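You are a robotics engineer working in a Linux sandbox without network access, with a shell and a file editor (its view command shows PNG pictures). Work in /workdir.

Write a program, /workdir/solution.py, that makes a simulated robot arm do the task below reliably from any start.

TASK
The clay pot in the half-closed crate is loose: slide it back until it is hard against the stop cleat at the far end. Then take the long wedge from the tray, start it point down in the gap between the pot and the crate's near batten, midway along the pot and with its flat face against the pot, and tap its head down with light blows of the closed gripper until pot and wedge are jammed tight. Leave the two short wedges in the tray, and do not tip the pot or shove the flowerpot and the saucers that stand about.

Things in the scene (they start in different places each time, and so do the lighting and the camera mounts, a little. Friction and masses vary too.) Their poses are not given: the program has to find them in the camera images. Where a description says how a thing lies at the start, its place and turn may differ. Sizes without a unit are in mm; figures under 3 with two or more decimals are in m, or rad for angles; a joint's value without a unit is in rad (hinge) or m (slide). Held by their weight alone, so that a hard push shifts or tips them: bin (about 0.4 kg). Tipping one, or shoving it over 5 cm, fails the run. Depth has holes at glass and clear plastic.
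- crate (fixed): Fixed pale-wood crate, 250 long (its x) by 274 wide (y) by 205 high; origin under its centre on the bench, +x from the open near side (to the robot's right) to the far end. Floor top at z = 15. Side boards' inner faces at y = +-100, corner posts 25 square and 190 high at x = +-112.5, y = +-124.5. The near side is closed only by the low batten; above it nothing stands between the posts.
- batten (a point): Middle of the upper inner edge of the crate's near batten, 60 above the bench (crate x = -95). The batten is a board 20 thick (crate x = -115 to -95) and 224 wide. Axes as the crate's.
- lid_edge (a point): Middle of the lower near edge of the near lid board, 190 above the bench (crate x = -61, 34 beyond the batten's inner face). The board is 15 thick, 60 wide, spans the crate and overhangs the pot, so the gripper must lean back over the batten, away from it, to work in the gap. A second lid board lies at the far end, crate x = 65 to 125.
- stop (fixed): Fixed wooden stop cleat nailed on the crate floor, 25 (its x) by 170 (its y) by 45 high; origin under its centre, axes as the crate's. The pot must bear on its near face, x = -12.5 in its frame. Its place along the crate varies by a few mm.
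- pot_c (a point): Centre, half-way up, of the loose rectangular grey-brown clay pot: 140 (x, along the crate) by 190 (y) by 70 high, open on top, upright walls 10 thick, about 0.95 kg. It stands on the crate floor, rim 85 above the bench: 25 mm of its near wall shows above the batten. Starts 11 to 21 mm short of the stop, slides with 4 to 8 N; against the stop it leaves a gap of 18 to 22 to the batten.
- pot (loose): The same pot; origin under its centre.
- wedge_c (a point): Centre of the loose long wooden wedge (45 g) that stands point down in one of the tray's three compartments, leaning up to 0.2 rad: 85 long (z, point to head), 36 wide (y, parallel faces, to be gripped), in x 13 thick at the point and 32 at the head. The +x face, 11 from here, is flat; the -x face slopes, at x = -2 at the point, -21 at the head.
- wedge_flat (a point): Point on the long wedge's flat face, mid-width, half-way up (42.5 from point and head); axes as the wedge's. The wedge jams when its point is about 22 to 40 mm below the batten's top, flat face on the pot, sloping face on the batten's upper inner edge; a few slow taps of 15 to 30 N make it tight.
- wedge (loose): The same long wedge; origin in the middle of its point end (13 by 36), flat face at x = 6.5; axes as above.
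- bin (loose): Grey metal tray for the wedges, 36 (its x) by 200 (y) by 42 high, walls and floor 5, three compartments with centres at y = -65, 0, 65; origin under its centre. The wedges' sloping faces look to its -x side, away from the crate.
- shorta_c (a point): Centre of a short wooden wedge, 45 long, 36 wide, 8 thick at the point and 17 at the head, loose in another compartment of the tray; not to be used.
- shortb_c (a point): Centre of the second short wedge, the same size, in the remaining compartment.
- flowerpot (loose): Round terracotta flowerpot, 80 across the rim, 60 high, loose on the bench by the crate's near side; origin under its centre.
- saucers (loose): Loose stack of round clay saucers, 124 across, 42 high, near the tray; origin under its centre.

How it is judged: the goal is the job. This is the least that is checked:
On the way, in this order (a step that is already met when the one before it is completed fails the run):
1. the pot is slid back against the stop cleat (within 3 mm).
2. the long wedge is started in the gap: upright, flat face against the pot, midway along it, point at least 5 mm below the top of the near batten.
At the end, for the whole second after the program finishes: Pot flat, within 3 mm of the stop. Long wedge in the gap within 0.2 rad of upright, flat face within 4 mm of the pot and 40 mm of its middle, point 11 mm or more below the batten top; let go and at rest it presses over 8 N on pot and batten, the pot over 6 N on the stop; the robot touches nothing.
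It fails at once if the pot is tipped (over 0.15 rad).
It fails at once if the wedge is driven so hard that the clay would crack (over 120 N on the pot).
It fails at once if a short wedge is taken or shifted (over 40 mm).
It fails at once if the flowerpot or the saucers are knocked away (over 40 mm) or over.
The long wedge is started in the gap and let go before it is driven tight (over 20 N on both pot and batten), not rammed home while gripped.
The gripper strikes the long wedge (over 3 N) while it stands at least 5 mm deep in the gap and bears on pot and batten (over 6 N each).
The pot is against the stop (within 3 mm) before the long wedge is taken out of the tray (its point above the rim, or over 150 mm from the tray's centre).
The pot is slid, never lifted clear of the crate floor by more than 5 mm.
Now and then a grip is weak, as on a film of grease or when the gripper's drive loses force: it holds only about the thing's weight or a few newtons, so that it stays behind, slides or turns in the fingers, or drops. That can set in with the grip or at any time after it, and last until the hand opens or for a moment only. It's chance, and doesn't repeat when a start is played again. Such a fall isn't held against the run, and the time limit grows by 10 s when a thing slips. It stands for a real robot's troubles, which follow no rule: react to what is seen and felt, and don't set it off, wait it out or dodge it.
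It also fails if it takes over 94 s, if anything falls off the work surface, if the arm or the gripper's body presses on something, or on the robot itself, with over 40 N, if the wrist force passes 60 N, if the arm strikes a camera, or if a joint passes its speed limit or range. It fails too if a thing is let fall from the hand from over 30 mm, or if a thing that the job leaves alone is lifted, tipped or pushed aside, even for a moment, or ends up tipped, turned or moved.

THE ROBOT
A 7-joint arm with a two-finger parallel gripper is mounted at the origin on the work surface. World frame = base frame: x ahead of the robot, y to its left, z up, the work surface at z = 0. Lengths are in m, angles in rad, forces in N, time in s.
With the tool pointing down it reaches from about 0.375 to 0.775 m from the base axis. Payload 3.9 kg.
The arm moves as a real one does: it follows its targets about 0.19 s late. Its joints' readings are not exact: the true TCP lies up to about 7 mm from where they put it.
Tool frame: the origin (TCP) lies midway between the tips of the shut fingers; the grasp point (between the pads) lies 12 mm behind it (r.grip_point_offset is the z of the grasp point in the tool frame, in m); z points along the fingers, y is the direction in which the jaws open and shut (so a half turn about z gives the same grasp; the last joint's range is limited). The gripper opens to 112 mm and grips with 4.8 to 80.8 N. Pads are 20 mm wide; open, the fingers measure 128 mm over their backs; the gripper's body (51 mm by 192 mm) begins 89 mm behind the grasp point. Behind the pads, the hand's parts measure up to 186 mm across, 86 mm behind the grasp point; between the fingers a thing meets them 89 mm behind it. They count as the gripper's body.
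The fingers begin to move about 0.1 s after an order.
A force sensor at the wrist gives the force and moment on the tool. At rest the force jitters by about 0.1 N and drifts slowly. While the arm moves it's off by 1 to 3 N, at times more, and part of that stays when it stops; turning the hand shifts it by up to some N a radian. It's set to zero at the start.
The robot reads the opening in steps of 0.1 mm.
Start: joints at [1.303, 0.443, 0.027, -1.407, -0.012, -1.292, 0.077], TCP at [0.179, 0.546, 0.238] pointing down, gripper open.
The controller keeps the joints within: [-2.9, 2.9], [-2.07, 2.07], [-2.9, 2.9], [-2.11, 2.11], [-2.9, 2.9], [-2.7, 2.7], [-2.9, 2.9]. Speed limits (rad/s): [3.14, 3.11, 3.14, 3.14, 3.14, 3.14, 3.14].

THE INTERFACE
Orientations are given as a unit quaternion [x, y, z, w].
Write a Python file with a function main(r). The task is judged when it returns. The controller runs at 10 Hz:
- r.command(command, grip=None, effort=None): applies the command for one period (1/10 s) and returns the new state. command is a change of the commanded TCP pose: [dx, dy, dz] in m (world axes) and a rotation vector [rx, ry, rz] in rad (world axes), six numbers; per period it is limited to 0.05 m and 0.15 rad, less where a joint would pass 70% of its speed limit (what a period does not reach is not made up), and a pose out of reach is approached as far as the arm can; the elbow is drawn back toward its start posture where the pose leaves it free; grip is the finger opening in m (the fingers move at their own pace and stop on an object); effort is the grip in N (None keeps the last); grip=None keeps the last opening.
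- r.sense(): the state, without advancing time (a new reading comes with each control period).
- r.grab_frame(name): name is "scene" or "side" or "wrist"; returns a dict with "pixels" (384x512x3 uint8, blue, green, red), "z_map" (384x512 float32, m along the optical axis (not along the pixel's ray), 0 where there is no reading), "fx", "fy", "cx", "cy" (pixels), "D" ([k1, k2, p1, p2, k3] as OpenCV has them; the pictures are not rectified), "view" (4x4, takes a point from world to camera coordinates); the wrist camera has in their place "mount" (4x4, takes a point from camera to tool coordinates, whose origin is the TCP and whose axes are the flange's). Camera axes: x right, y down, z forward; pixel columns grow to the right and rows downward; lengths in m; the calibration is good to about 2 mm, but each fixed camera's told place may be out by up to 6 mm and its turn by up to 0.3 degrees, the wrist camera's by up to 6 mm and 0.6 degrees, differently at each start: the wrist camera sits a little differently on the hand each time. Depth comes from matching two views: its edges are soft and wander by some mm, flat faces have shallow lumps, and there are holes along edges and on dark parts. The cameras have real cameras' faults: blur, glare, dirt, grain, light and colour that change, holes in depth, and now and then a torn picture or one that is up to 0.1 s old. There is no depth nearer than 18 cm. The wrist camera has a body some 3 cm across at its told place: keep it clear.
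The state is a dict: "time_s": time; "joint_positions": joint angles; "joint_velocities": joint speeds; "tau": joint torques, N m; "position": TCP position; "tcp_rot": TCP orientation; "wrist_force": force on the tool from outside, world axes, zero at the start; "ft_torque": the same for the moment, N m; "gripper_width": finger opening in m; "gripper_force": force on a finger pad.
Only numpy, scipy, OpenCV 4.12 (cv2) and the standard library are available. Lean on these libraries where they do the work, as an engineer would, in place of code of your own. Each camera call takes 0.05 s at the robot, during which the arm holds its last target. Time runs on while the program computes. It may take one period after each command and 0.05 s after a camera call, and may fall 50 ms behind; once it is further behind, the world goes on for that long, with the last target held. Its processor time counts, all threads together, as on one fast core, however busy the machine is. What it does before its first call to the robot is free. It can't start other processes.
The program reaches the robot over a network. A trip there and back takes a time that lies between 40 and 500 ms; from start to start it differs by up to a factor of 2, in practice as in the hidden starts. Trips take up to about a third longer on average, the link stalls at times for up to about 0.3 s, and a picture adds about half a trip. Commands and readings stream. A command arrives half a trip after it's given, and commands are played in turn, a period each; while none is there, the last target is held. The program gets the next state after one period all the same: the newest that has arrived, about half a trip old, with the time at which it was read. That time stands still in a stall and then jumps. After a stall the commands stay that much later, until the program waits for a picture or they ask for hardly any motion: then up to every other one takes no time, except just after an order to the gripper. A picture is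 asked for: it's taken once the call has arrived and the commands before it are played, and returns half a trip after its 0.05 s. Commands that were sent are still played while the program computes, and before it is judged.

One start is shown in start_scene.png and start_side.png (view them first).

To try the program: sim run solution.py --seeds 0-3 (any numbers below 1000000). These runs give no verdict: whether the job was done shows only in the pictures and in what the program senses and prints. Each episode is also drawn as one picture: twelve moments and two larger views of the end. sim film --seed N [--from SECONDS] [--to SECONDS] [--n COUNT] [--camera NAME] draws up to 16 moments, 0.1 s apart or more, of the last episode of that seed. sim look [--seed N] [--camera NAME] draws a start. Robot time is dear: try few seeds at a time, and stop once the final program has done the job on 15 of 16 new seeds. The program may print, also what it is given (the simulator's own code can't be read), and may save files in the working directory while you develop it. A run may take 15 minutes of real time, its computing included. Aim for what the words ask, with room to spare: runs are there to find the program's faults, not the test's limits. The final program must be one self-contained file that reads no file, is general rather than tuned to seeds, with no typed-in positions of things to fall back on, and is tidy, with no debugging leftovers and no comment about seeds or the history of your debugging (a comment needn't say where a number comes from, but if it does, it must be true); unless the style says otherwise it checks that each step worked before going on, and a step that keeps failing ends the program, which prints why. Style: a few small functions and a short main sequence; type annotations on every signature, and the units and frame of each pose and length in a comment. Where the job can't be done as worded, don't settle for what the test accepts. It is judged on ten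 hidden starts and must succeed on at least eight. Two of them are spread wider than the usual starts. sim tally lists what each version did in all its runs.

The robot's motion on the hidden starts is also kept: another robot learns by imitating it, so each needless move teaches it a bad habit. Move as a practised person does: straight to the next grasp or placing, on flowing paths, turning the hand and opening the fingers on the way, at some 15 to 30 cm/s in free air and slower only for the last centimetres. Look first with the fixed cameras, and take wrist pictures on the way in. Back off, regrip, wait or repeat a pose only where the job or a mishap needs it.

```bash
cd /workdir; ls -la; sim --help; nproc; python3 -c "import scipy,cv2,numpy;print(scipy.__version__,cv2.__version__,numpy.__version__)"
```

View /workdir/start_scene.png

View /workdir/start_side.png

```text
total 448
drwxr-xr-x  3 agent agent   4096 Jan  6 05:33 .
drwxr-xr-x 23 root  root    4096 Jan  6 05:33 ..
drwxr-xr-x  2 agent agent   4096 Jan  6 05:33 pics
-rw-r--r--  1 agent agent 236453 Jan  1  1970 start_scene.png
-rw-r--r--  1 agent agent 205653 Jan  1  1970 start_side.png
usage: sim [-h] {run,look,film,tally} ...

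positional arguments:
  {run,look,film,tally}

options:
  -h, --help            show this help message and exit
4
1.16.1 4.12.0 2.3.5
```

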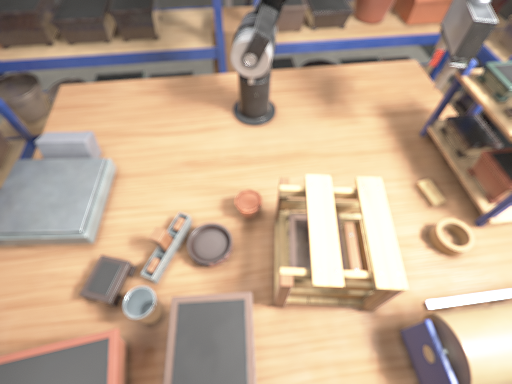

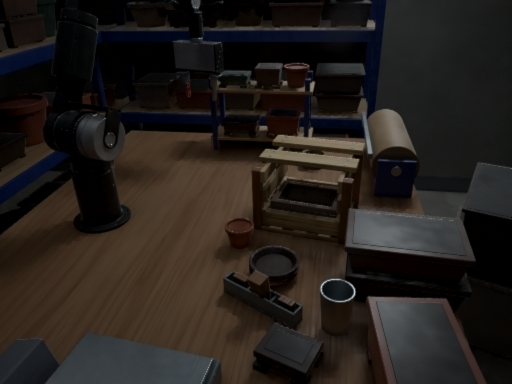

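```bash
cd /workdir; for c in run look film tally; do sim $c --help; done; ls pics; sim tally
```

```bash
cd /workdir; cat > grab.py <<'E'
import numpy as np, pickle, time
def main(r):
    s=r.sense(); print(s, r.grip_point_offset, [a for a in dir(r) if not a.startswith('_')])
    d={}
    for n in ['scene','side','wrist']:
        d[n]=[r.grab_frame(n) for _ in range(2)]
        print(n,{k:v for k,v in d[n][0].items() if k not in('pixels','z_map')}, r.sense()['time_s'])
    d['s']=r.sense()
    pickle.dump(d,open('data/g%d.pkl'%int(time.time()*1000%1e9),'wb'))
E
mkdir -p data; sim run grab.py --seeds 0-3; ls data pics
```

```text
usage: sim run [-h] [--seeds SEEDS] [--film] program

positional arguments:
  program

options:
  -h, --help     show this help message and exit
  --seeds SEEDS
  --film
usage: sim look [-h] [--seed SEED] [--camera CAMERA]

options:
  -h, --help       show this help message and exit
  --seed SEED
  --camera CAMERA
usage: sim film [-h] [--seed SEED] [--from START] [--to STOP] [--n N]
                [--camera CAMERA]

options:
  -h, --help       show this help message and exit
  --seed SEED
  --from START
  --to STOP
  --n N
  --camera CAMERA
usage: sim tally [-h] [program]

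positional arguments:
  program

options:
  -h, --help  show this help message and exit
no runs yet
```

```text
seed 0: ran (3.36 s)
  peaks (forces smoothed over 0.04 s; joint_speed as a share of its limit): {'wrist_N': 0.14, 'joint_speed': 0.0}
  printed:
    {'time_s': 0.0, 'joint_positions': array([ 1.30288621,  0.44352168,  0.02751075, -1.40801326, -0.01210104,
           -1.29162871,  0.07702578]), 'joint_velocities': array([-0.00229923, -0.00096523, -0.00219727, -0.0001303 ,  0.00109668,
            0.0041194 ,  0.00030073]), 'tau': array([-1.31425327e-02, -3.29776588e+01, -1.50035893e+00,  1.77533309e+01,
           -7.15812747e-01, -3.01039266e-02,  1.26136391e-02]), 'position': array([0.17895003, 0.54605762, 0.23783593]), 'tcp_rot': array([ 8.09773005e-01,  5.86742856e-01, -5.92282550e-04,  3.87245115e-04]), 'wrist_force': array([0., 0., 0.]), 'ft_torque': array([-0.00293885, -0.00190095, -0.00442049]), 'gripper_force': 0.0, 'gripper_width': 0.112096} -0.0115 ['Unreachable', 'command', 'grab_frame', 'grip_point_offset', 'sense']
    scene {'fx': 294.14399999999995, 'fy': 294.14399999999995, 'cx': 255.5, 'cy': 191.5, 'D': array([0., 0., 0., 0., 0.]), 'view': array([[ 0.14406616,  0.98955592,  0.00490046, -0.02230135],
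           [ 0.83345857, -0.11866782, -0.5396895 , -0.34564118],
           [-0.53347142,  0.08183532, -0.84184988,  1.16460331],
           [ 0.        ,  0.        ,  0.        ,  1.        ]])} 0.5917
    side {'fx': 428.85600000000005, 'fy': 428.85600000000005, 'cx': 255.5, 'cy': 191.5, 'D': array([0., 0., 0., 0., 0.]), 'view': array([[ 0.98530647,  0.17054979,  0.00916161, -0.48633775],
           [ 0.08682473, -0.45397109, -0.88677603,  0.04523429],
           [-0.14708036,  0.87454161, -0.46210859,  1.32706853],
           [ 0.        ,  0.        ,  0.        ,  1.        ]])} 1.2833
    wrist {'fx': 361.024, 'fy': 361.024, 'cx': 260.14, 'cy': 195.85999999999999, 'D': array([0.1177, 0.    , 0.    , 0.    , 0.    ]), 'mount': array([[-8.48625427e-05, -9.76614125e-01, -2.14999636e-01,
             6.63799234e-02],
           [ 9.99999771e-01,  6.14002199e-05, -6.73614373e-04,
            -1.17990029e-02],
           [ 6.71062336e-04, -2.14999644e-01,  9.76613896e-01,
            -1.90510544e-01],
           [ 0.00000000e+00,  0.00000000e+00,  0.00000000e+00,
             1.00000000e+00]])} 1.9583
seed 1: ran (3.55 s)
  peaks (forces smoothed over 0.04 s; joint_speed as a share of its limit): {'wrist_N': 0.14, 'joint_speed': 0.0}
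  printed:
    {'time_s': 0.0, 'joint_positions': array([ 1.30290279,  0.44353687,  0.02748763, -1.40802977, -0.01209635,
           -1.29158485,  0.07699301]), 'joint_velocities': array([-1.94486040e-03, -6.52670728e-05,  2.42611019e-03,  1.96610366e-03,
            1.40086982e-03,  2.27996701e-03,  9.95000060e-04]), 'tau': array([-1.12964637e-02, -3.29639223e+01, -1.49375529e+00,  1.77696827e+01,
           -7.03576441e-01, -2.48281459e-02,  1.23985624e-02]), 'position': array([0.1789524 , 0.54606261, 0.23782189]), 'tcp_rot': array([ 8.09764984e-01,  5.86753933e-01, -5.86164090e-04,  3.85268277e-04]), 'wrist_force': array([0., 0., 0.]), 'ft_torque': array([ 0.00436219, -0.00998048,  0.00295283]), 'gripper_force': 0.0, 'gripper_width': 0.112096} -0.0115 ['Unreachable', 'command', 'grab_frame', 'grip_point_offset', 'sense']
    scene {'fx': 294.14399999999995, 'fy': 294.14399999999995, 'cx': 255.5, 'cy': 191.5, 'D': array([0., 0., 0., 0., 0.]), 'view': array([[ 0.21120351,  0.97741847,  0.00679817, -0.0658615 ],
           [ 0.80670932, -0.17038053, -0.56585383, -0.33398101],
           [-0.5519177 ,  0.12499446, -0.82447755,  1.14515387],
           [ 0.        ,  0.        ,  0.        ,  1.        ]])} 0.6417
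    side {'fx': 428.85600000000005, 'fy': 428.85600000000005, 'cx': 255.5, 'cy': 191.5, 'D': array([0., 0., 0., 0., 0.]), 'view': array([[ 0.98774322,  0.15411213, -0.02475438, -0.48446046],
           [ 0.05170144, -0.47267314, -0.87971988,  0.06385055],
           [-0.14727624,  0.86765751, -0.47484751,  1.32265271],
           [ 0.        ,  0.        ,  0.        ,  1.        ]])} 1.3917
    wrist {'fx': 361.024, 'fy': 361.024, 'cx': 260.14, 'cy': 195.85999999999999, 'D': array([0.1177, 0.    , 0.    , 0.    , 0.    ]), 'mount': array([[-8.48625427e-05, -9.76614125e-01, -2.14999636e-01,
             6.63801029e-02],
           [ 9.99999771e-01,  6.14002199e-05, -6.73614373e-04,
            -1.18009815e-02],
           [ 6.71062336e-04, -2.14999644e-01,  9.76613896e-01,
            -1.90511270e-01],
           [ 0.00000000e+00,  0.00000000e+00,  0.00000000e+00,
             1.00000000e+00]])} 2.1333
seed 2: ran (3.27 s)
  peaks (forces smoothed over 0.04 s; joint_speed as a share of its limit): {'wrist_N': 0.14, 'joint_speed': 0.0}
  printed:
    {'time_s': 0.0, 'joint_positions': array([ 1.3029251 ,  0.44353744,  0.0274983 , -1.40801481, -0.01211439,
           -1.29157155,  0.07700406]), 'joint_velocities': array([ 0.00163471,  0.00090161,  0.00126192, -0.00189698,  0.00110172,
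            0.00104348,  0.00024592]), 'tau': array([-1.33903445e-02, -3.29765308e+01, -1.51428558e+00,  1.77531811e+01,
           -7.12049484e-01, -2.91716495e-02, -2.24456405e-03]), 'position': array([0.17894376, 0.54607901, 0.23782743]), 'tcp_rot': array([ 8.09757450e-01,  5.86764348e-01, -5.71412618e-04,  3.81153738e-04]), 'wrist_force': array([0., 0., 0.]), 'ft_torque': array([ 0.0010986 ,  0.00573147, -0.00312158]), 'gripper_force': 0.0, 'gripper_width': 0.112096} -0.0115 ['Unreachable', 'command', 'grab_frame', 'grip_point_offset', 'sense']
    scene {'fx': 294.14399999999995, 'fy': 294.14399999999995, 'cx': 255.5, 'cy': 191.5, 'D': array([0., 0., 0., 0., 0.]), 'view': array([[ 0.12177264,  0.99250011, -0.01072144,  0.0021686 ],
           [ 0.83032781, -0.10778154, -0.54675302, -0.35908129],
           [-0.54380801,  0.05767725, -0.83722529,  1.16583473],
           [ 0.        ,  0.        ,  0.        ,  1.        ]])} 0.5667
    side {'fx': 428.85600000000005, 'fy': 428.85600000000005, 'cx': 255.5, 'cy': 191.5, 'D': array([0., 0., 0., 0., 0.]), 'view': array([[ 0.98635676,  0.16410274,  0.01306235, -0.49578902],
           [ 0.09299111, -0.48993808, -0.86678333,  0.03061694],
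           [-0.13584178,  0.85617228, -0.49851383,  1.32589831],
           [ 0.        ,  0.        ,  0.        ,  1.        ]])} 1.225
    wrist {'fx': 361.024, 'fy': 361.024, 'cx': 260.14, 'cy': 195.85999999999999, 'D': array([0.1177, 0.    , 0.    , 0.    , 0.    ]), 'mount': array([[-8.48625427e-05, -9.76614125e-01, -2.14999636e-01,
             6.63785016e-02],
           [ 9.99999771e-01,  6.14002199e-05, -6.73614373e-04,
            -1.18052843e-02],
           [ 6.71062336e-04, -2.14999644e-01,  9.76613896e-01,
            -1.90511090e-01],
           [ 0.00000000e+00,  0.00000000e+00,  0.00000000e+00,
             1.00000000e+00]])} 1.8667
seed 3: ran (3.69 s)
  peaks (forces smoothed over 0.04 s; joint_speed as a share of its limit): {'wrist_N': 0.14, 'joint_speed': 0.0}
  printed:
    {'time_s': 0.0, 'joint_positions': array([ 1.30290902,  0.44353446,  0.02748174, -1.40801669, -0.01207404,
           -1.29159359,  0.07700929]), 'joint_velocities': array([ 3.69777527e-04,  1.37987614e-03, -6.68552515e-04, -1.33275290e-03,
           -7.23286078e-05, -1.03394129e-03, -7.01036099e-05]), 'tau': array([ 5.55789741e-04, -3.29706649e+01, -1.50711390e+00,  1.77406362e+01,
           -7.12406609e-01, -2.11986367e-02,  1.52654300e-02]), 'position': array([0.17894529, 0.54606677, 0.2378274 ]), 'tcp_rot': array([ 8.09771347e-01,  5.86745154e-01, -5.89701488e-04,  3.75945182e-04]), 'wrist_force': array([0., 0., 0.]), 'ft_torque': array([-0.00290322, -0.00403601, -0.00617175]), 'gripper_force': 0.0, 'gripper_width': 0.112096} -0.0115 ['Unreachable', 'command', 'grab_frame', 'grip_point_offset', 'sense']
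    scene {'fx': 294.14399999999995, 'fy': 294.14399999999995, 'cx': 255.5, 'cy': 191.5, 'D': array([0., 0., 0., 0., 0.]), 'view': array([[ 0.15043746,  0.98860841, -0.00468755, -0.0142817 ],
           [ 0.82697722, -0.12843728, -0.54736875, -0.3583551 ],
           [-0.5417354 ,  0.07846827, -0.83687842,  1.16773833],
           [ 0.        ,  0.        ,  0.        ,  1.        ]])} 0.6833
    side {'fx': 428.85600000000005, 'fy': 428.85600000000005, 'cx': 255.5, 'cy': 191.5, 'D': array([0., 0., 0., 0., 0.]), 'view': array([[ 0.98583229,  0.16752108,  0.00844896, -0.47326133],
           [ 0.08576037, -0.46011482, -0.88370782,  0.05077956],
           [-0.1441522 ,  0.87191229, -0.46796271,  1.30275502],
           [ 0.        ,  0.        ,  0.        ,  1.        ]])} 1.475
    wrist {'fx': 361.024, 'fy': 361.024, 'cx': 260.14, 'cy': 195.85999999999999, 'D': array([0.1177, 0.    , 0.    , 0.    , 0.    ]), 'mount': array([[-8.48625427e-05, -9.76614125e-01, -2.14999636e-01,
             6.63799445e-02],
           [ 9.99999771e-01,  6.14002199e-05, -6.73614373e-04,
            -1.18009364e-02],
           [ 6.71062336e-04, -2.14999644e-01,  9.76613896e-01,
            -1.90511113e-01],
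           [ 0.00000000e+00,  0.00000000e+00,  0.00000000e+00,
             1.00000000e+00]])} 2.2833
4 run
data:
g213644094.pkl
g213644624.pkl
g213644793.pkl
g213645116.pkl

pics:
```

```bash
cd /workdir; cat > viz.py <<'E'
import numpy as np, pickle, glob, cv2, sys
from scipy.spatial.transform import Rotation as R
def cloud(f,T=None):
    z=f['z_map']; v,u=np.mgrid[:384,:512]
    K=np.array([[f['fx'],0,f['cx']],[0,f['fy'],f['cy']],[0,0,1]])
    n=cv2.undistortPoints(np.stack([u,v],-1).reshape(-1,1,2).astype(np.float32),K,f['D']).reshape(384,512,2)
    P=np.dstack([n*z[...,None],z])
    if T is None: T=np.linalg.inv(f['view'])
    return P@T[:3,:3].T+T[:3,3], z>0
def top(P,ok,col,x0=.25,x1=.85,y0=-.5,y1=.45,res=.001,zmax=.22,rad=1):
    p=P[ok];c=col[ok]; m=(p[:,2]<zmax+.03); p=p[m];c=c[m]; o=np.argsort(p[:,2]);p=p[o];c=c[o]
    H,W=int((x1-x0)/res),int((y1-y0)/res)
    a=np.zeros((H,W,3),np.uint8);b=a.copy()
    h=cv2.applyColorMap(np.clip(p[:,2]/zmax*255,0,255).astype(np.uint8)[:,None],cv2.COLORMAP_TURBO)[:,0]
    i=((p[:,0]-x0)/res).astype(int);j=((p[:,1]-y0)/res).astype(int)
    m=(i>=rad)&(i<H-rad)&(j>=rad)&(j<W-rad)
    zb=np.full((H,W),-1.)
    for di in range(-rad,rad+1):
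      for dj in range(-rad,rad+1):
        mm=m.copy(); mm[m]=p[m,2]>zb[i[m]+di,j[m]+dj]
        a[i[mm]+di,j[mm]+dj]=c[mm];b[i[mm]+di,j[mm]+dj]=h[mm]; zb[i[mm]+di,j[mm]+dj]=p[mm,2]
    return a,b
if __name__=='__main__':
  for k,fn in enumerate(sorted(glob.glob('data/g*.pkl'))):
    d=pickle.load(open(fn,'rb')); rows=[]
    for n in['scene','side']:
        f=d[n][0];P,ok=cloud(f); rows.append(np.hstack(top(P,ok,f['pixels'])))
    cv2.imwrite(f'pics/top{k}.png',np.vstack(rows))
    rows=[]
    for n in['scene','side','wrist']:
        f=d[n][0]; z=cv2.applyColorMap(np.clip(f['z_map']/1.8*255,0,255).astype(np.uint8),cv2.COLORMAP_TURBO)
        rows.append(np.vstack([f['pixels'],z]))
    cv2.imwrite(f'pics/raw{k}.png',np.hstack(rows))
E
python3 viz.py; ls pics . /tmp
```

View /workdir/pics/top0.png

View /workdir/pics/raw0.png

```text
.:
data
grab.py
pics
start_scene.png
start_side.png
viz.py

/tmp:
bash_jobs.1000
bash_tool_586f7b04-afee-48c9-9dc3-c1b62af30850
line_io_timeout_responses
rq

pics:
raw0.png
raw1.png
raw2.png
raw3.png
top0.png
top1.png
top2.png
top3.png
```

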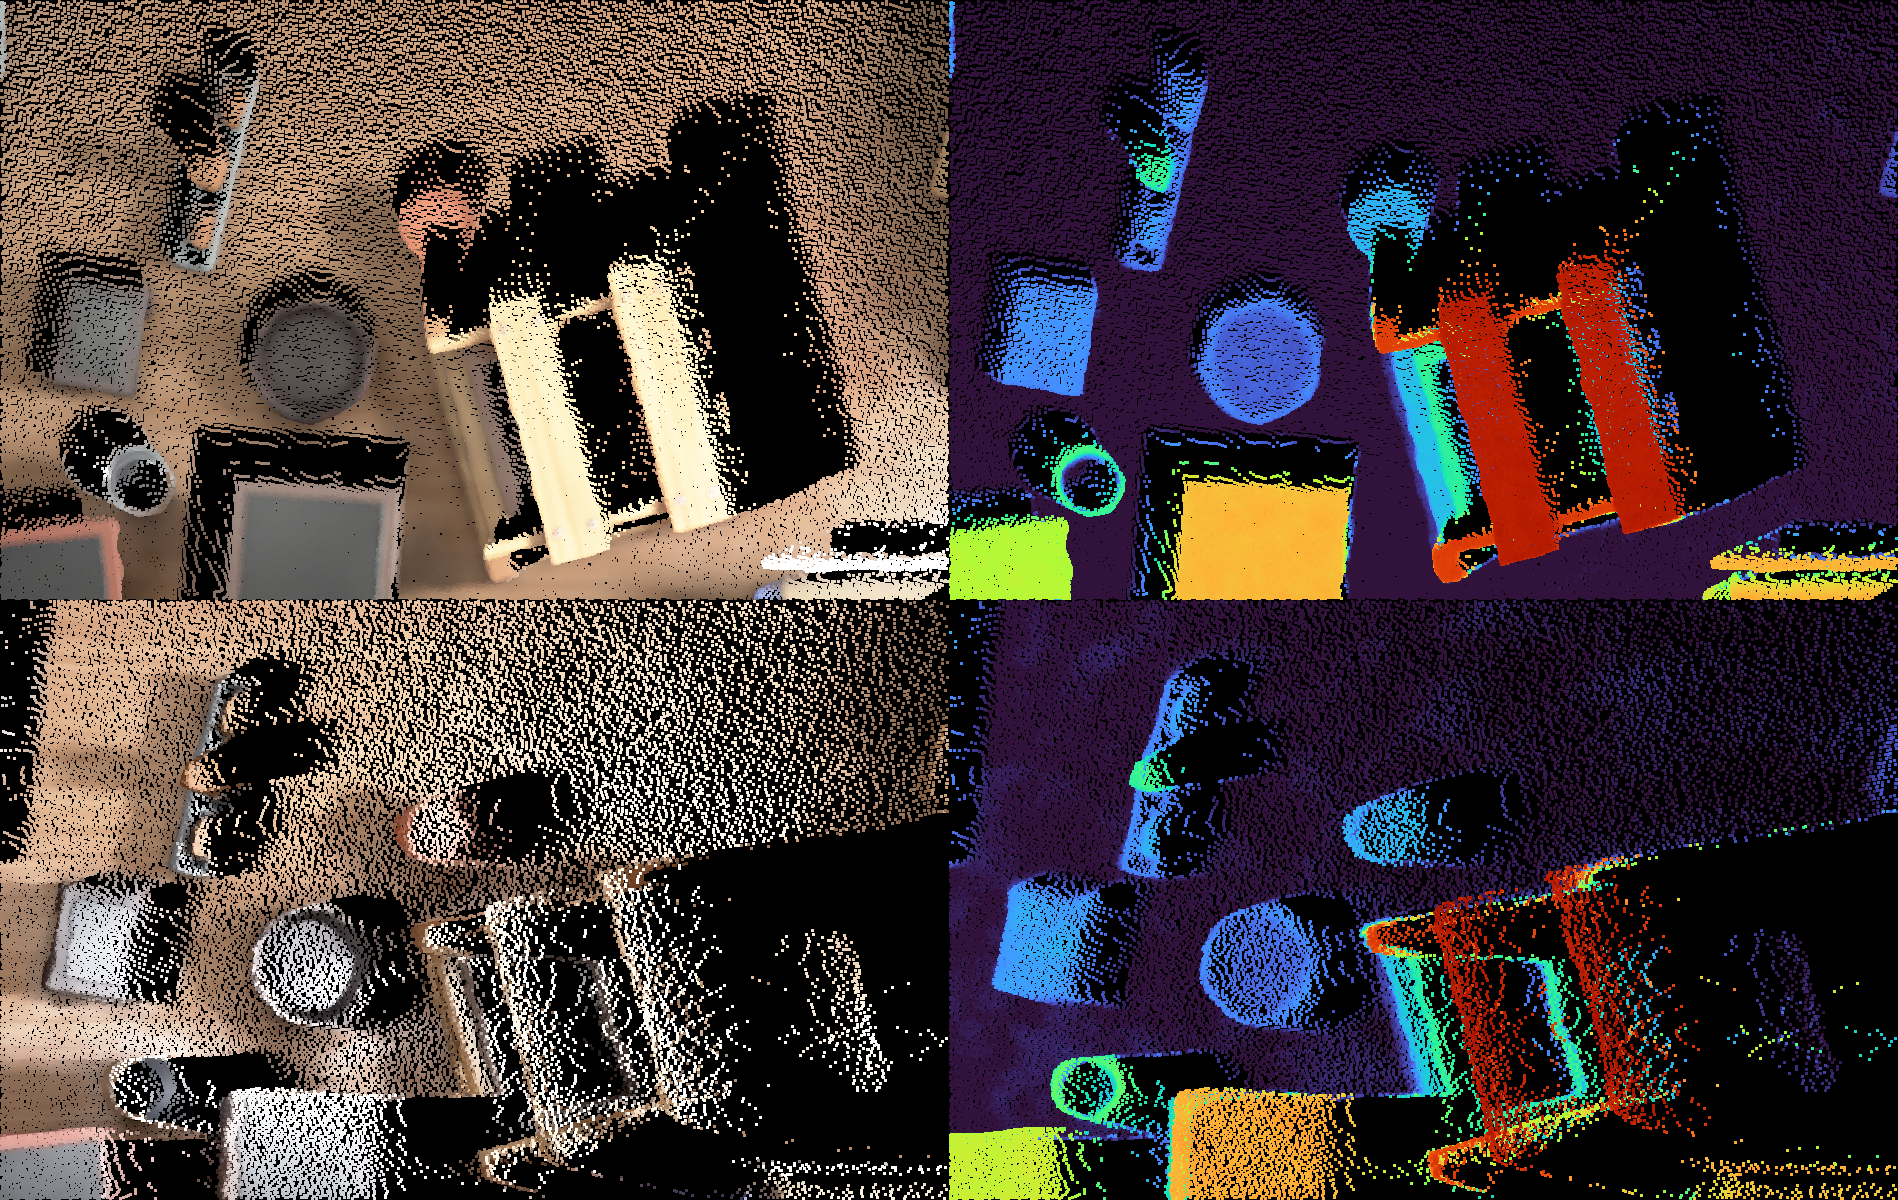

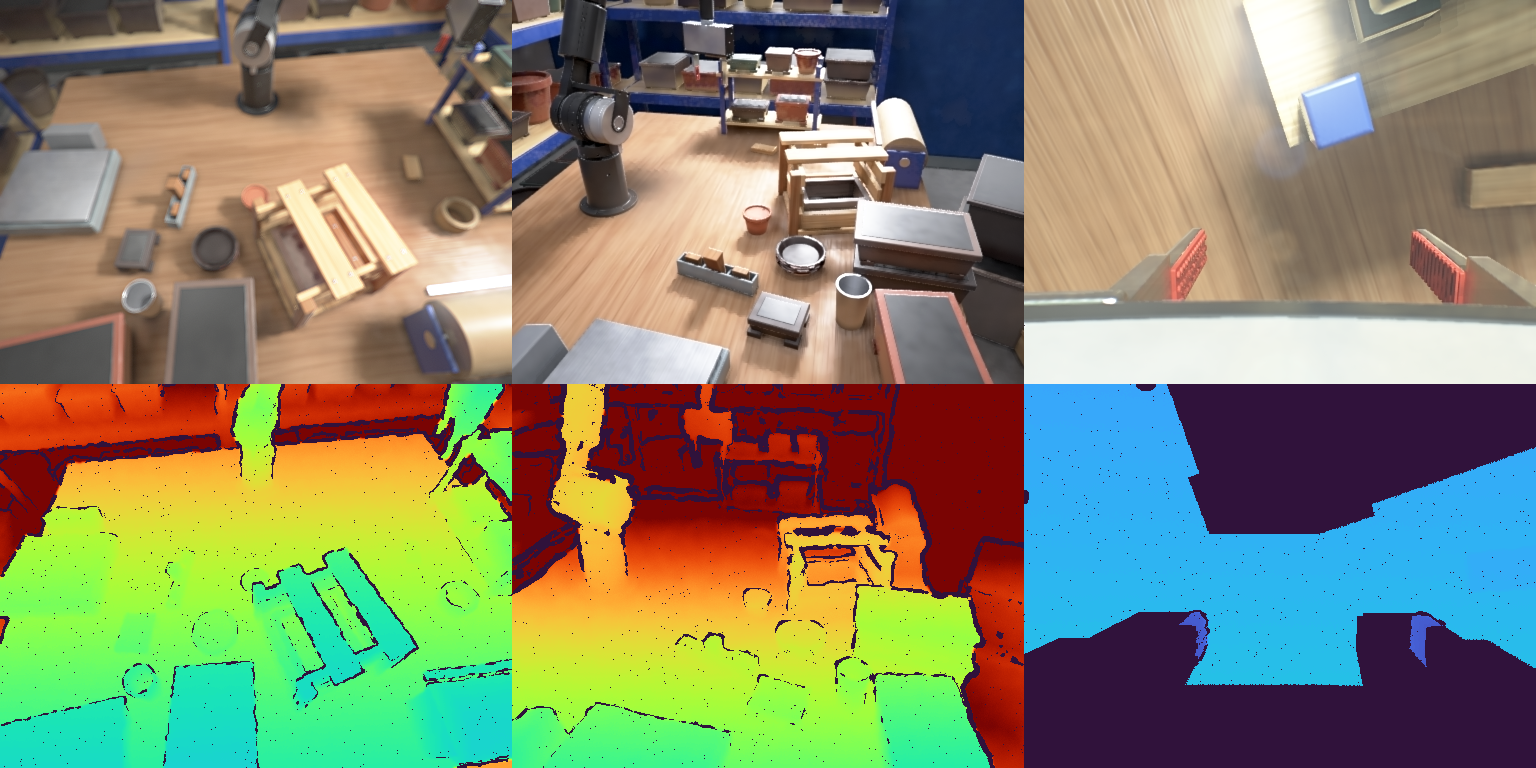

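```bash
cd /workdir; python3 -c "
import cv2,numpy as np
cv2.imwrite('pics/a.png',np.vstack([cv2.imread(f'pics/top{k}.png')[:600] for k in (1,2,3)]))
cv2.imwrite('pics/b.png',np.vstack([cv2.imread(f'pics/raw{k}.png')[:384] for k in (1,2,3)]))
from viz import *
d=pickle.load(open(sorted(glob.glob('data/g*'))[0],'rb'))
rows=[]
for n in['scene','side']:
  f=d[n][0];P,ok=cloud(f); rows.append(np.hstack(top(P,ok,f['pixels'],-.3,1.1,-.9,1.,.002,.5)))
cv2.imwrite('pics/c.png',np.vstack(rows))
"; sim look --seed 5 --camera x
```

View /workdir/pics/a.png

View /workdir/pics/b.png

View /workdir/pics/c.png

```text
refused: cameras: scene, side, wrist
```

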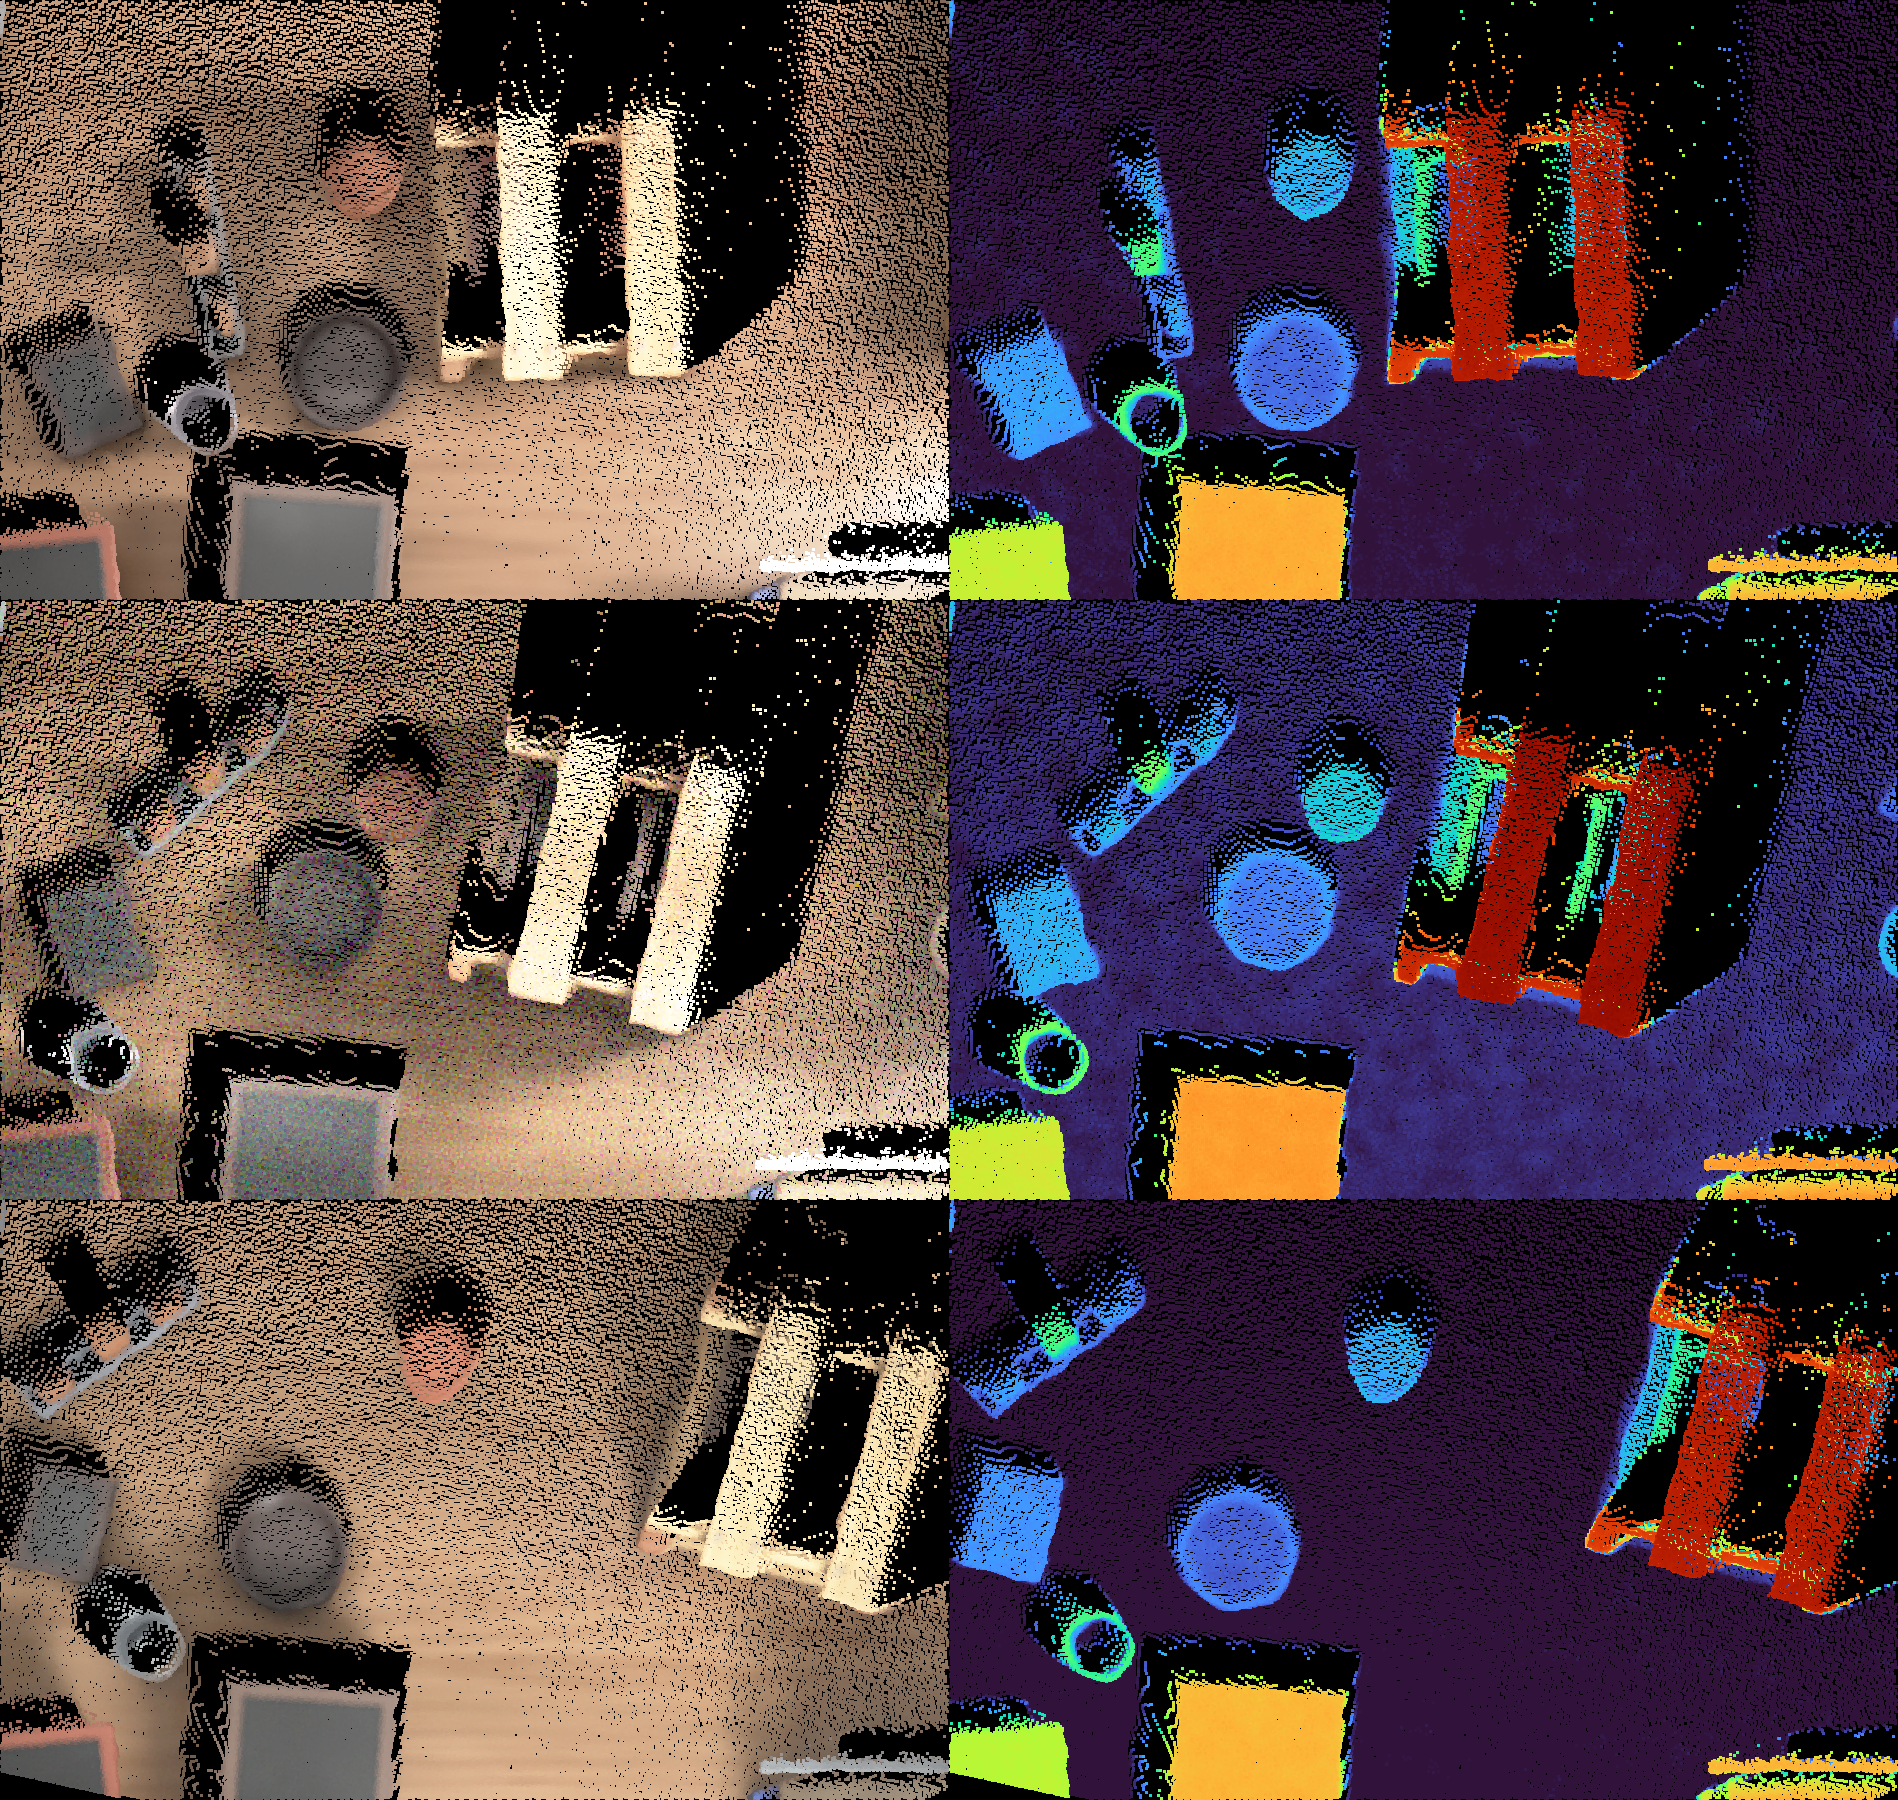

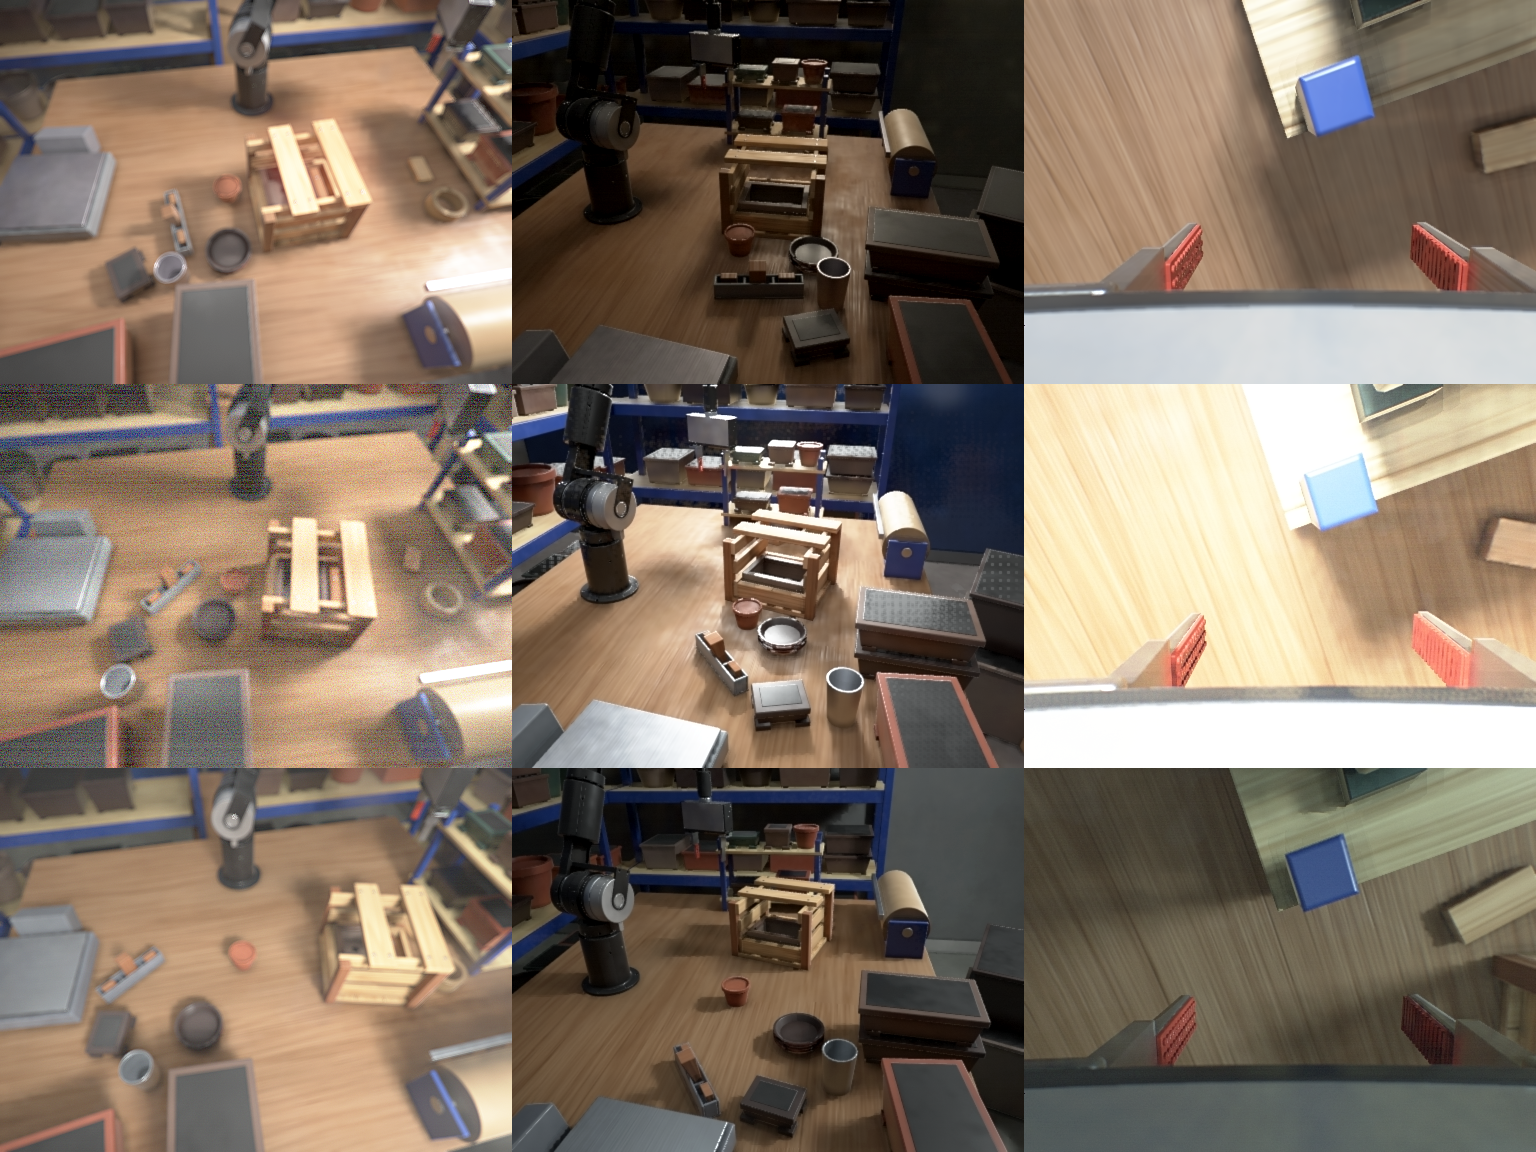

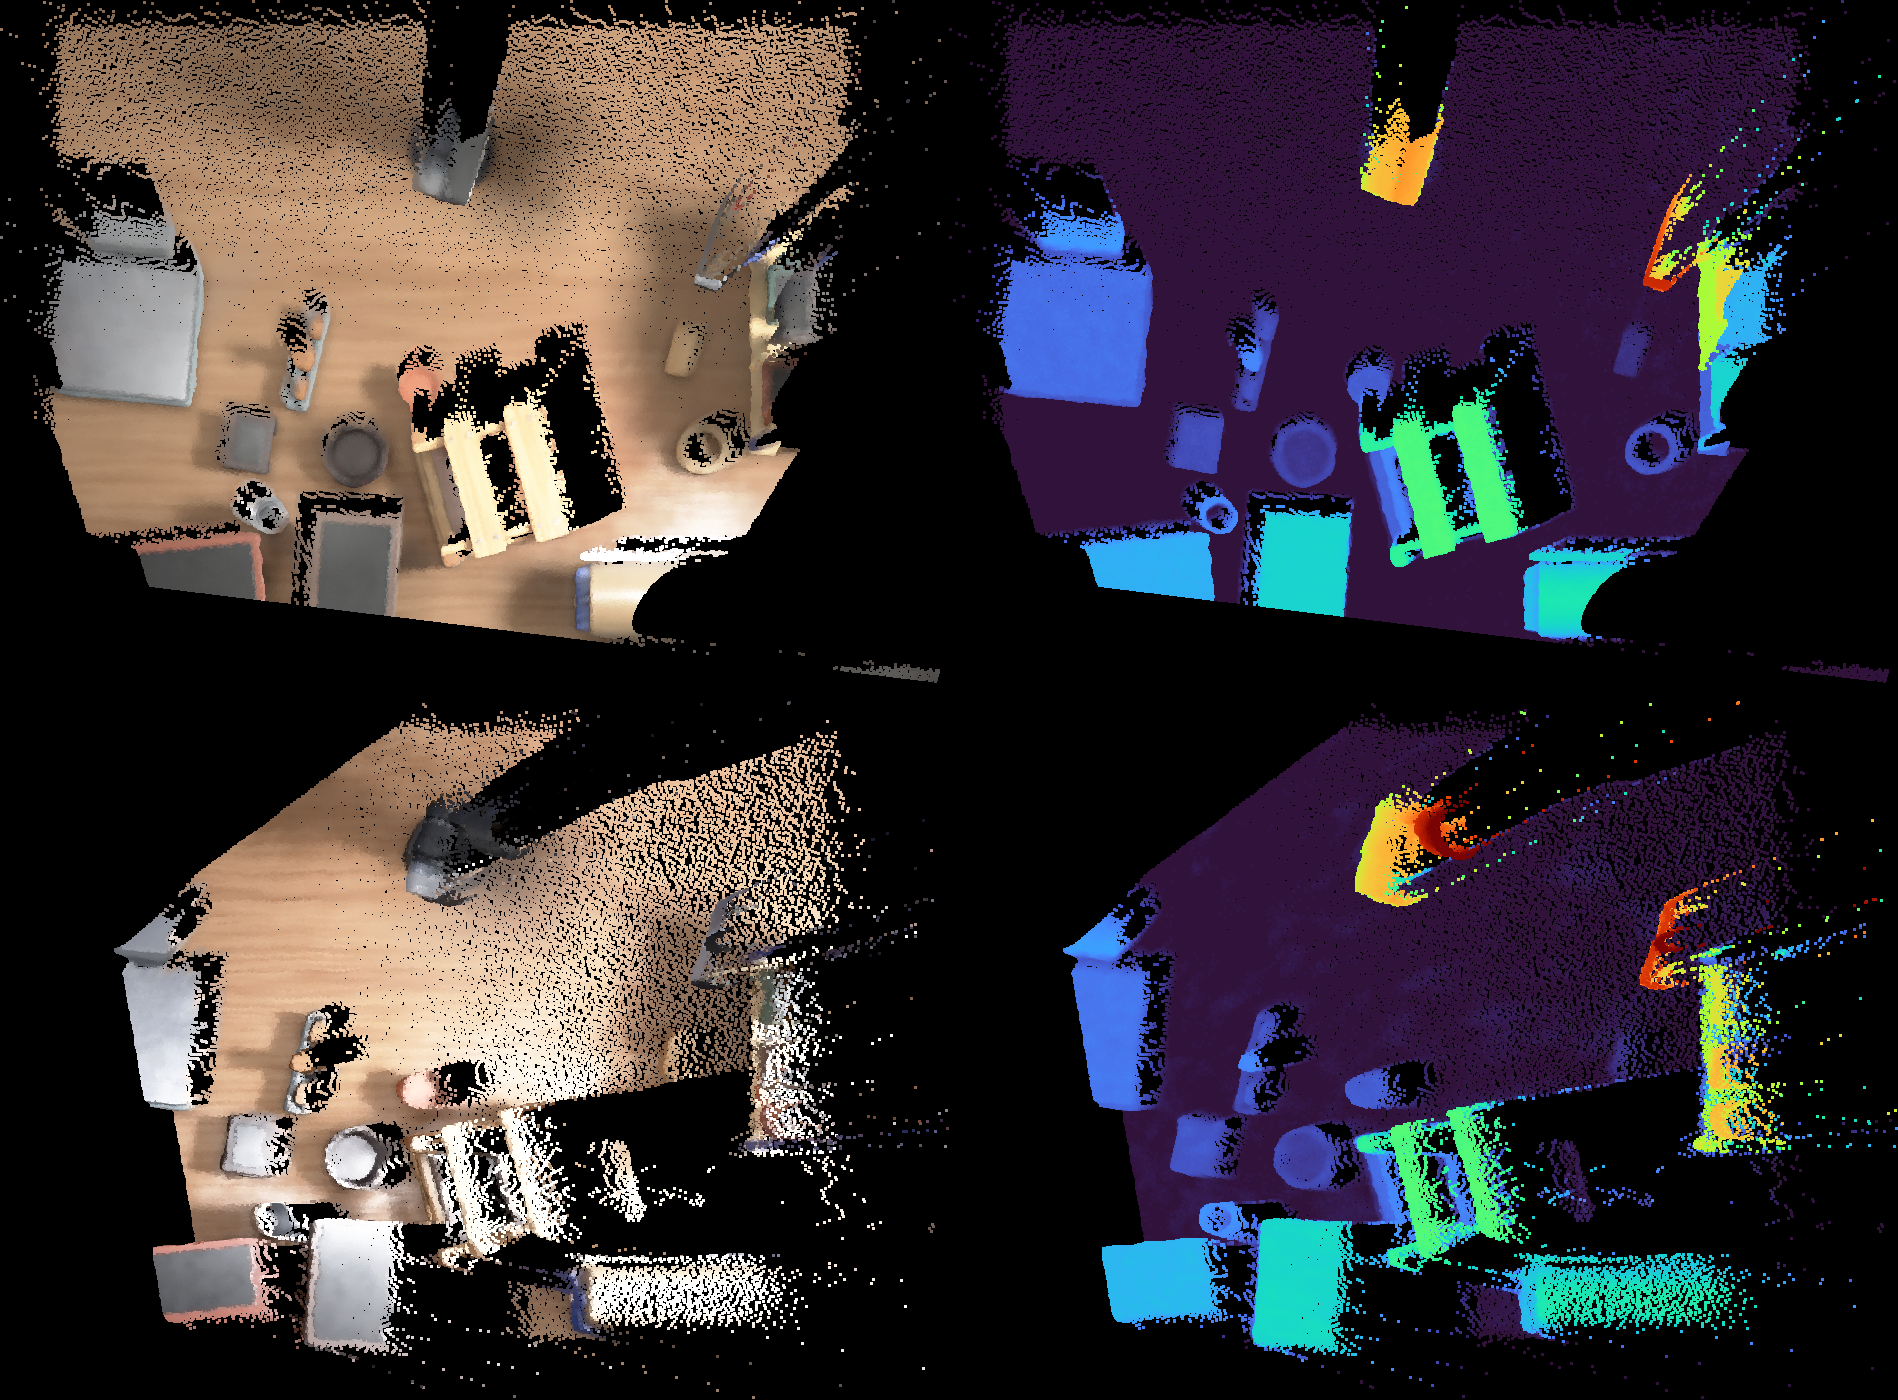

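```bash
cd /workdir; cat > core.py <<'E'
from __future__ import annotations
from typing import Any, Callable
import cv2
import numpy as np
from scipy.interpolate import BSpline
from scipy.optimize import least_squares
from scipy.spatial.transform import Rotation
Array = np.ndarray
DT=0.1
def pose(xyz=(0,0,0), yaw=0., pitch=0., roll=0.):
    T=np.eye(4); T[:3,:3]=Rotation.from_euler('ZYX',[yaw,pitch,roll]).as_matrix(); T[:3,3]=xyz; return T
def apply(T,p): return np.asarray(p)@T[:3,:3].T+T[:3,3]
def hand(frame,xyz,lean): return frame@pose(xyz,0,-lean,np.pi)
def cloud(f,T):
    v,u=np.nonzero(f['z_map']>0)
    K=np.array([[f['fx'],0,f['cx']],[0,f['fy'],f['cy']],[0,0,1]])
    n=cv2.undistortPoints(np.c_[u,v].astype(np.float32)[:,None],K,f['D'])[:,0]
    z=f['z_map'][v,u][:,None]
    return apply(T,np.c_[n*z,z])
def level(p):
    q=p[::7]; q=q[(np.abs(q[:,2])<.025)&(q[:,0]>.1)&(q[:,0]<.9)&(np.abs(q[:,1])<.6)]
    A=np.c_[q[:,:2],np.ones(len(q))]; c=np.array([0,0,np.median(q[:,2])])
    for tol in (.008,.004,.003):
        m=np.abs(q[:,2]-A@c)<tol; c=np.linalg.lstsq(A[m],q[m,2],rcond=None)[0]
    p=p.copy(); p[:,2]-=p[:,:2]@c[:2]+c[2]; return p
CELL=.004; CORNER=np.array([.1,-.7]); SHAPE=(210,340)
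def raster(p):
    ij=np.floor((p[:,:2]-CORNER)/CELL).astype(int); ij=ij[((ij>=0)&(ij<SHAPE)).all(1)]
    g=np.zeros(SHAPE,np.float32); g[ij[:,0],ij[:,1]]=1
    return cv2.morphologyEx(g,cv2.MORPH_CLOSE,np.ones((2,2),np.uint8))
def match(img,tmpl,yaws):
    g=np.stack(np.meshgrid(*[np.arange(-50,51)*CELL]*2,indexing='ij'),-1)
    best=(-np.inf,None)
    for yaw in yaws:
        l=g@pose(yaw=yaw)[:2,:2]
        s=cv2.filter2D(img,-1,tmpl(l[...,0],l[...,1]).astype(np.float32),borderType=cv2.BORDER_CONSTANT)
        ij=np.unravel_index(s.argmax(),s.shape)
        if s[ij]>best[0]: best=(s[ij],pose([*(CORNER+(np.array(ij)+.5)*CELL),0],yaw))
    return best
def find_crate(p):
    img=raster(p[np.abs(p[:,2]-.205)<.006])
    def t(x,y):
        lid=((np.abs(x+.031)<.03)|(np.abs(x-.095)<.03))&(np.abs(y)<.137)
        return 2.*lid-((np.abs(x-.032)<.125)&(np.abs(y)<.165))
    return match(img,t,np.pi/2+np.arange(-.9,.91,.04))
def find_tray(p):
    img=raster(p[(p[:,2]>.03)&(p[:,2]<.1)])-raster(p[p[:,2]<.012])
    def t(x,y):
        return 2.*((np.abs(x)<.018)&(np.abs(y)<.1))-((np.abs(x)<.036)&(np.abs(y)<.118))
    return match(img,t,np.pi/2+np.arange(-1.5,1.51,.07))
class Arm:
    def __init__(s,r):
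        s.r=r; s.state=r.sense(); s.target=s.tcp()
    def tcp(s):
        T=np.eye(4); T[:3,:3]=Rotation.from_quat(s.state['tcp_rot']).as_matrix(); T[:3,3]=s.state['position']; return T
    def step(s,T,grip=None,effort=None):
        d=np.r_[T[:3,3]-s.target[:3,3],Rotation.from_matrix(T[:3,:3]@s.target[:3,:3].T).as_rotvec()]
        s.state=s.r.command(d,grip,effort); s.target=T
    def move(s,way,speed=.28,grip=None):
        Ts=[s.target]+way; R0=Rotation.from_matrix(s.target[:3,:3])
        c=np.array([np.r_[T[:3,3],(Rotation.from_matrix(T[:3,:3])*R0.inv()).as_rotvec()] for T in Ts])
        k=min(2,len(c)-1); kn=np.r_[[0]*k,np.linspace(0,1,len(c)-k+1),[1]*k]
        d=BSpline(kn,c,k)(np.linspace(0,1,300)); e=np.diff(d,axis=0)
        L=np.r_[0,np.cumsum(np.maximum(np.linalg.norm(e[:,:3],axis=1),.3*np.linalg.norm(e[:,3:],axis=1))+1e-9)]
        v=np.minimum(speed,np.sqrt(2*.5*np.minimum(L,L[-1]-L)))
        t=np.r_[0,np.cumsum(np.diff(L)/((v[1:]+v[:-1])/2))]
        n=int(np.ceil(t[-1]/DT))
        for ti in np.arange(1,n+1)/n*t[-1]:
            x=np.array([np.interp(ti,t,col) for col in d.T]); T=np.eye(4); T[:3,3]=x[:3]; T[:3,:3]=(Rotation.from_rotvec(x[3:])*R0).as_matrix()
            s.step(T,grip)
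    def hold(s,n,grip=None,effort=None):
        for _ in range(n): s.step(s.target,grip,effort)
E
cat > rec.py <<'E'

class _Rec:
    def __init__(s,r): s.r=r; s.log=[]; s.frames=[]; s.grip_point_offset=r.grip_point_offset
    def sense(s): return s.r.sense()
    def command(s,c,grip=None,effort=None):
        st=s.r.command(c,grip,effort); s.log.append((np.array(c),grip,st)); return st
    def grab_frame(s,n):
        f=s.r.grab_frame(n); s.frames.append((n,f,s.r.sense(),len(s.log))); return f
_main=main
def main(r):
    import pickle,time,zlib
    R=_Rec(r); s0=r.sense()
    try: _main(R)
    finally:
        fn='data/r%08x.pkl'%zlib.crc32(R.frames[0][1]['view'].tobytes()); print(fn)
        pickle.dump(dict(s0=s0,log=R.log,frames=R.frames),open(fn,'wb'))
E
cat > t1.py <<'E'
from core import *
import pickle,glob,time
for fn in sorted(glob.glob('data/g*')):
    d=pickle.load(open(fn,'rb')); t=time.process_time()
    ps=[level(cloud(d[n][0],np.linalg.inv(d[n][0]['view']))) for n in('scene','side')]
    for p in ps+[np.vstack(ps)]:
      for f in(find_crate,find_tray):
        s,T=f(p); print(round(s),T[:2,3].round(3),np.arctan2(T[1,0],T[0,0]).round(2),end=' | ')
      print()
    p=ps[0]; m=(np.abs(p[:,0]-.8)<.03)&(np.abs(p[:,1]+.19)<.04); print(np.median(p[m,2]),time.process_time()-t)
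E
python3 t1.py
```

```text
1908 [0.674 0.082] 1.83 | 659 [ 0.426 -0.282] 1.33 | 
1269 [0.674 0.074] 1.83 | 575 [ 0.43  -0.282] 1.33 | 
1871 [0.674 0.078] 1.83 | 808 [ 0.422 -0.278] 1.33 | 
0.15107636442873473 1.8903489810000003
1868 [0.498 0.062] 1.59 | 680 [ 0.482 -0.294] 1.75 | 
1231 [0.494 0.066] 1.59 | 585 [ 0.51  -0.286] 1.75 | 
1842 [0.498 0.062] 1.59 | 778 [ 0.51  -0.286] 1.75 | 
0.1510225230749066 1.7189782929999997
1849 [0.53  0.098] 1.35 | 620 [ 0.43 -0.29] 0.77 | 
974 [0.534 0.09 ] 1.31 | 579 [ 0.434 -0.294] 0.77 | 
1866 [0.53  0.098] 1.35 | 829 [ 0.434 -0.29 ] 0.77 | 
0.1510496498836053 1.8577238079999994
1888 [0.502 0.298] 1.31 | 616 [ 0.398 -0.386] 0.63 | 
973 [0.506 0.302] 1.31 | 620 [ 0.398 -0.382] 0.63 | 
1841 [0.502 0.298] 1.31 | 757 [ 0.398 -0.386] 0.63 | 
0.15109915085886458 1.8029782349999994
```

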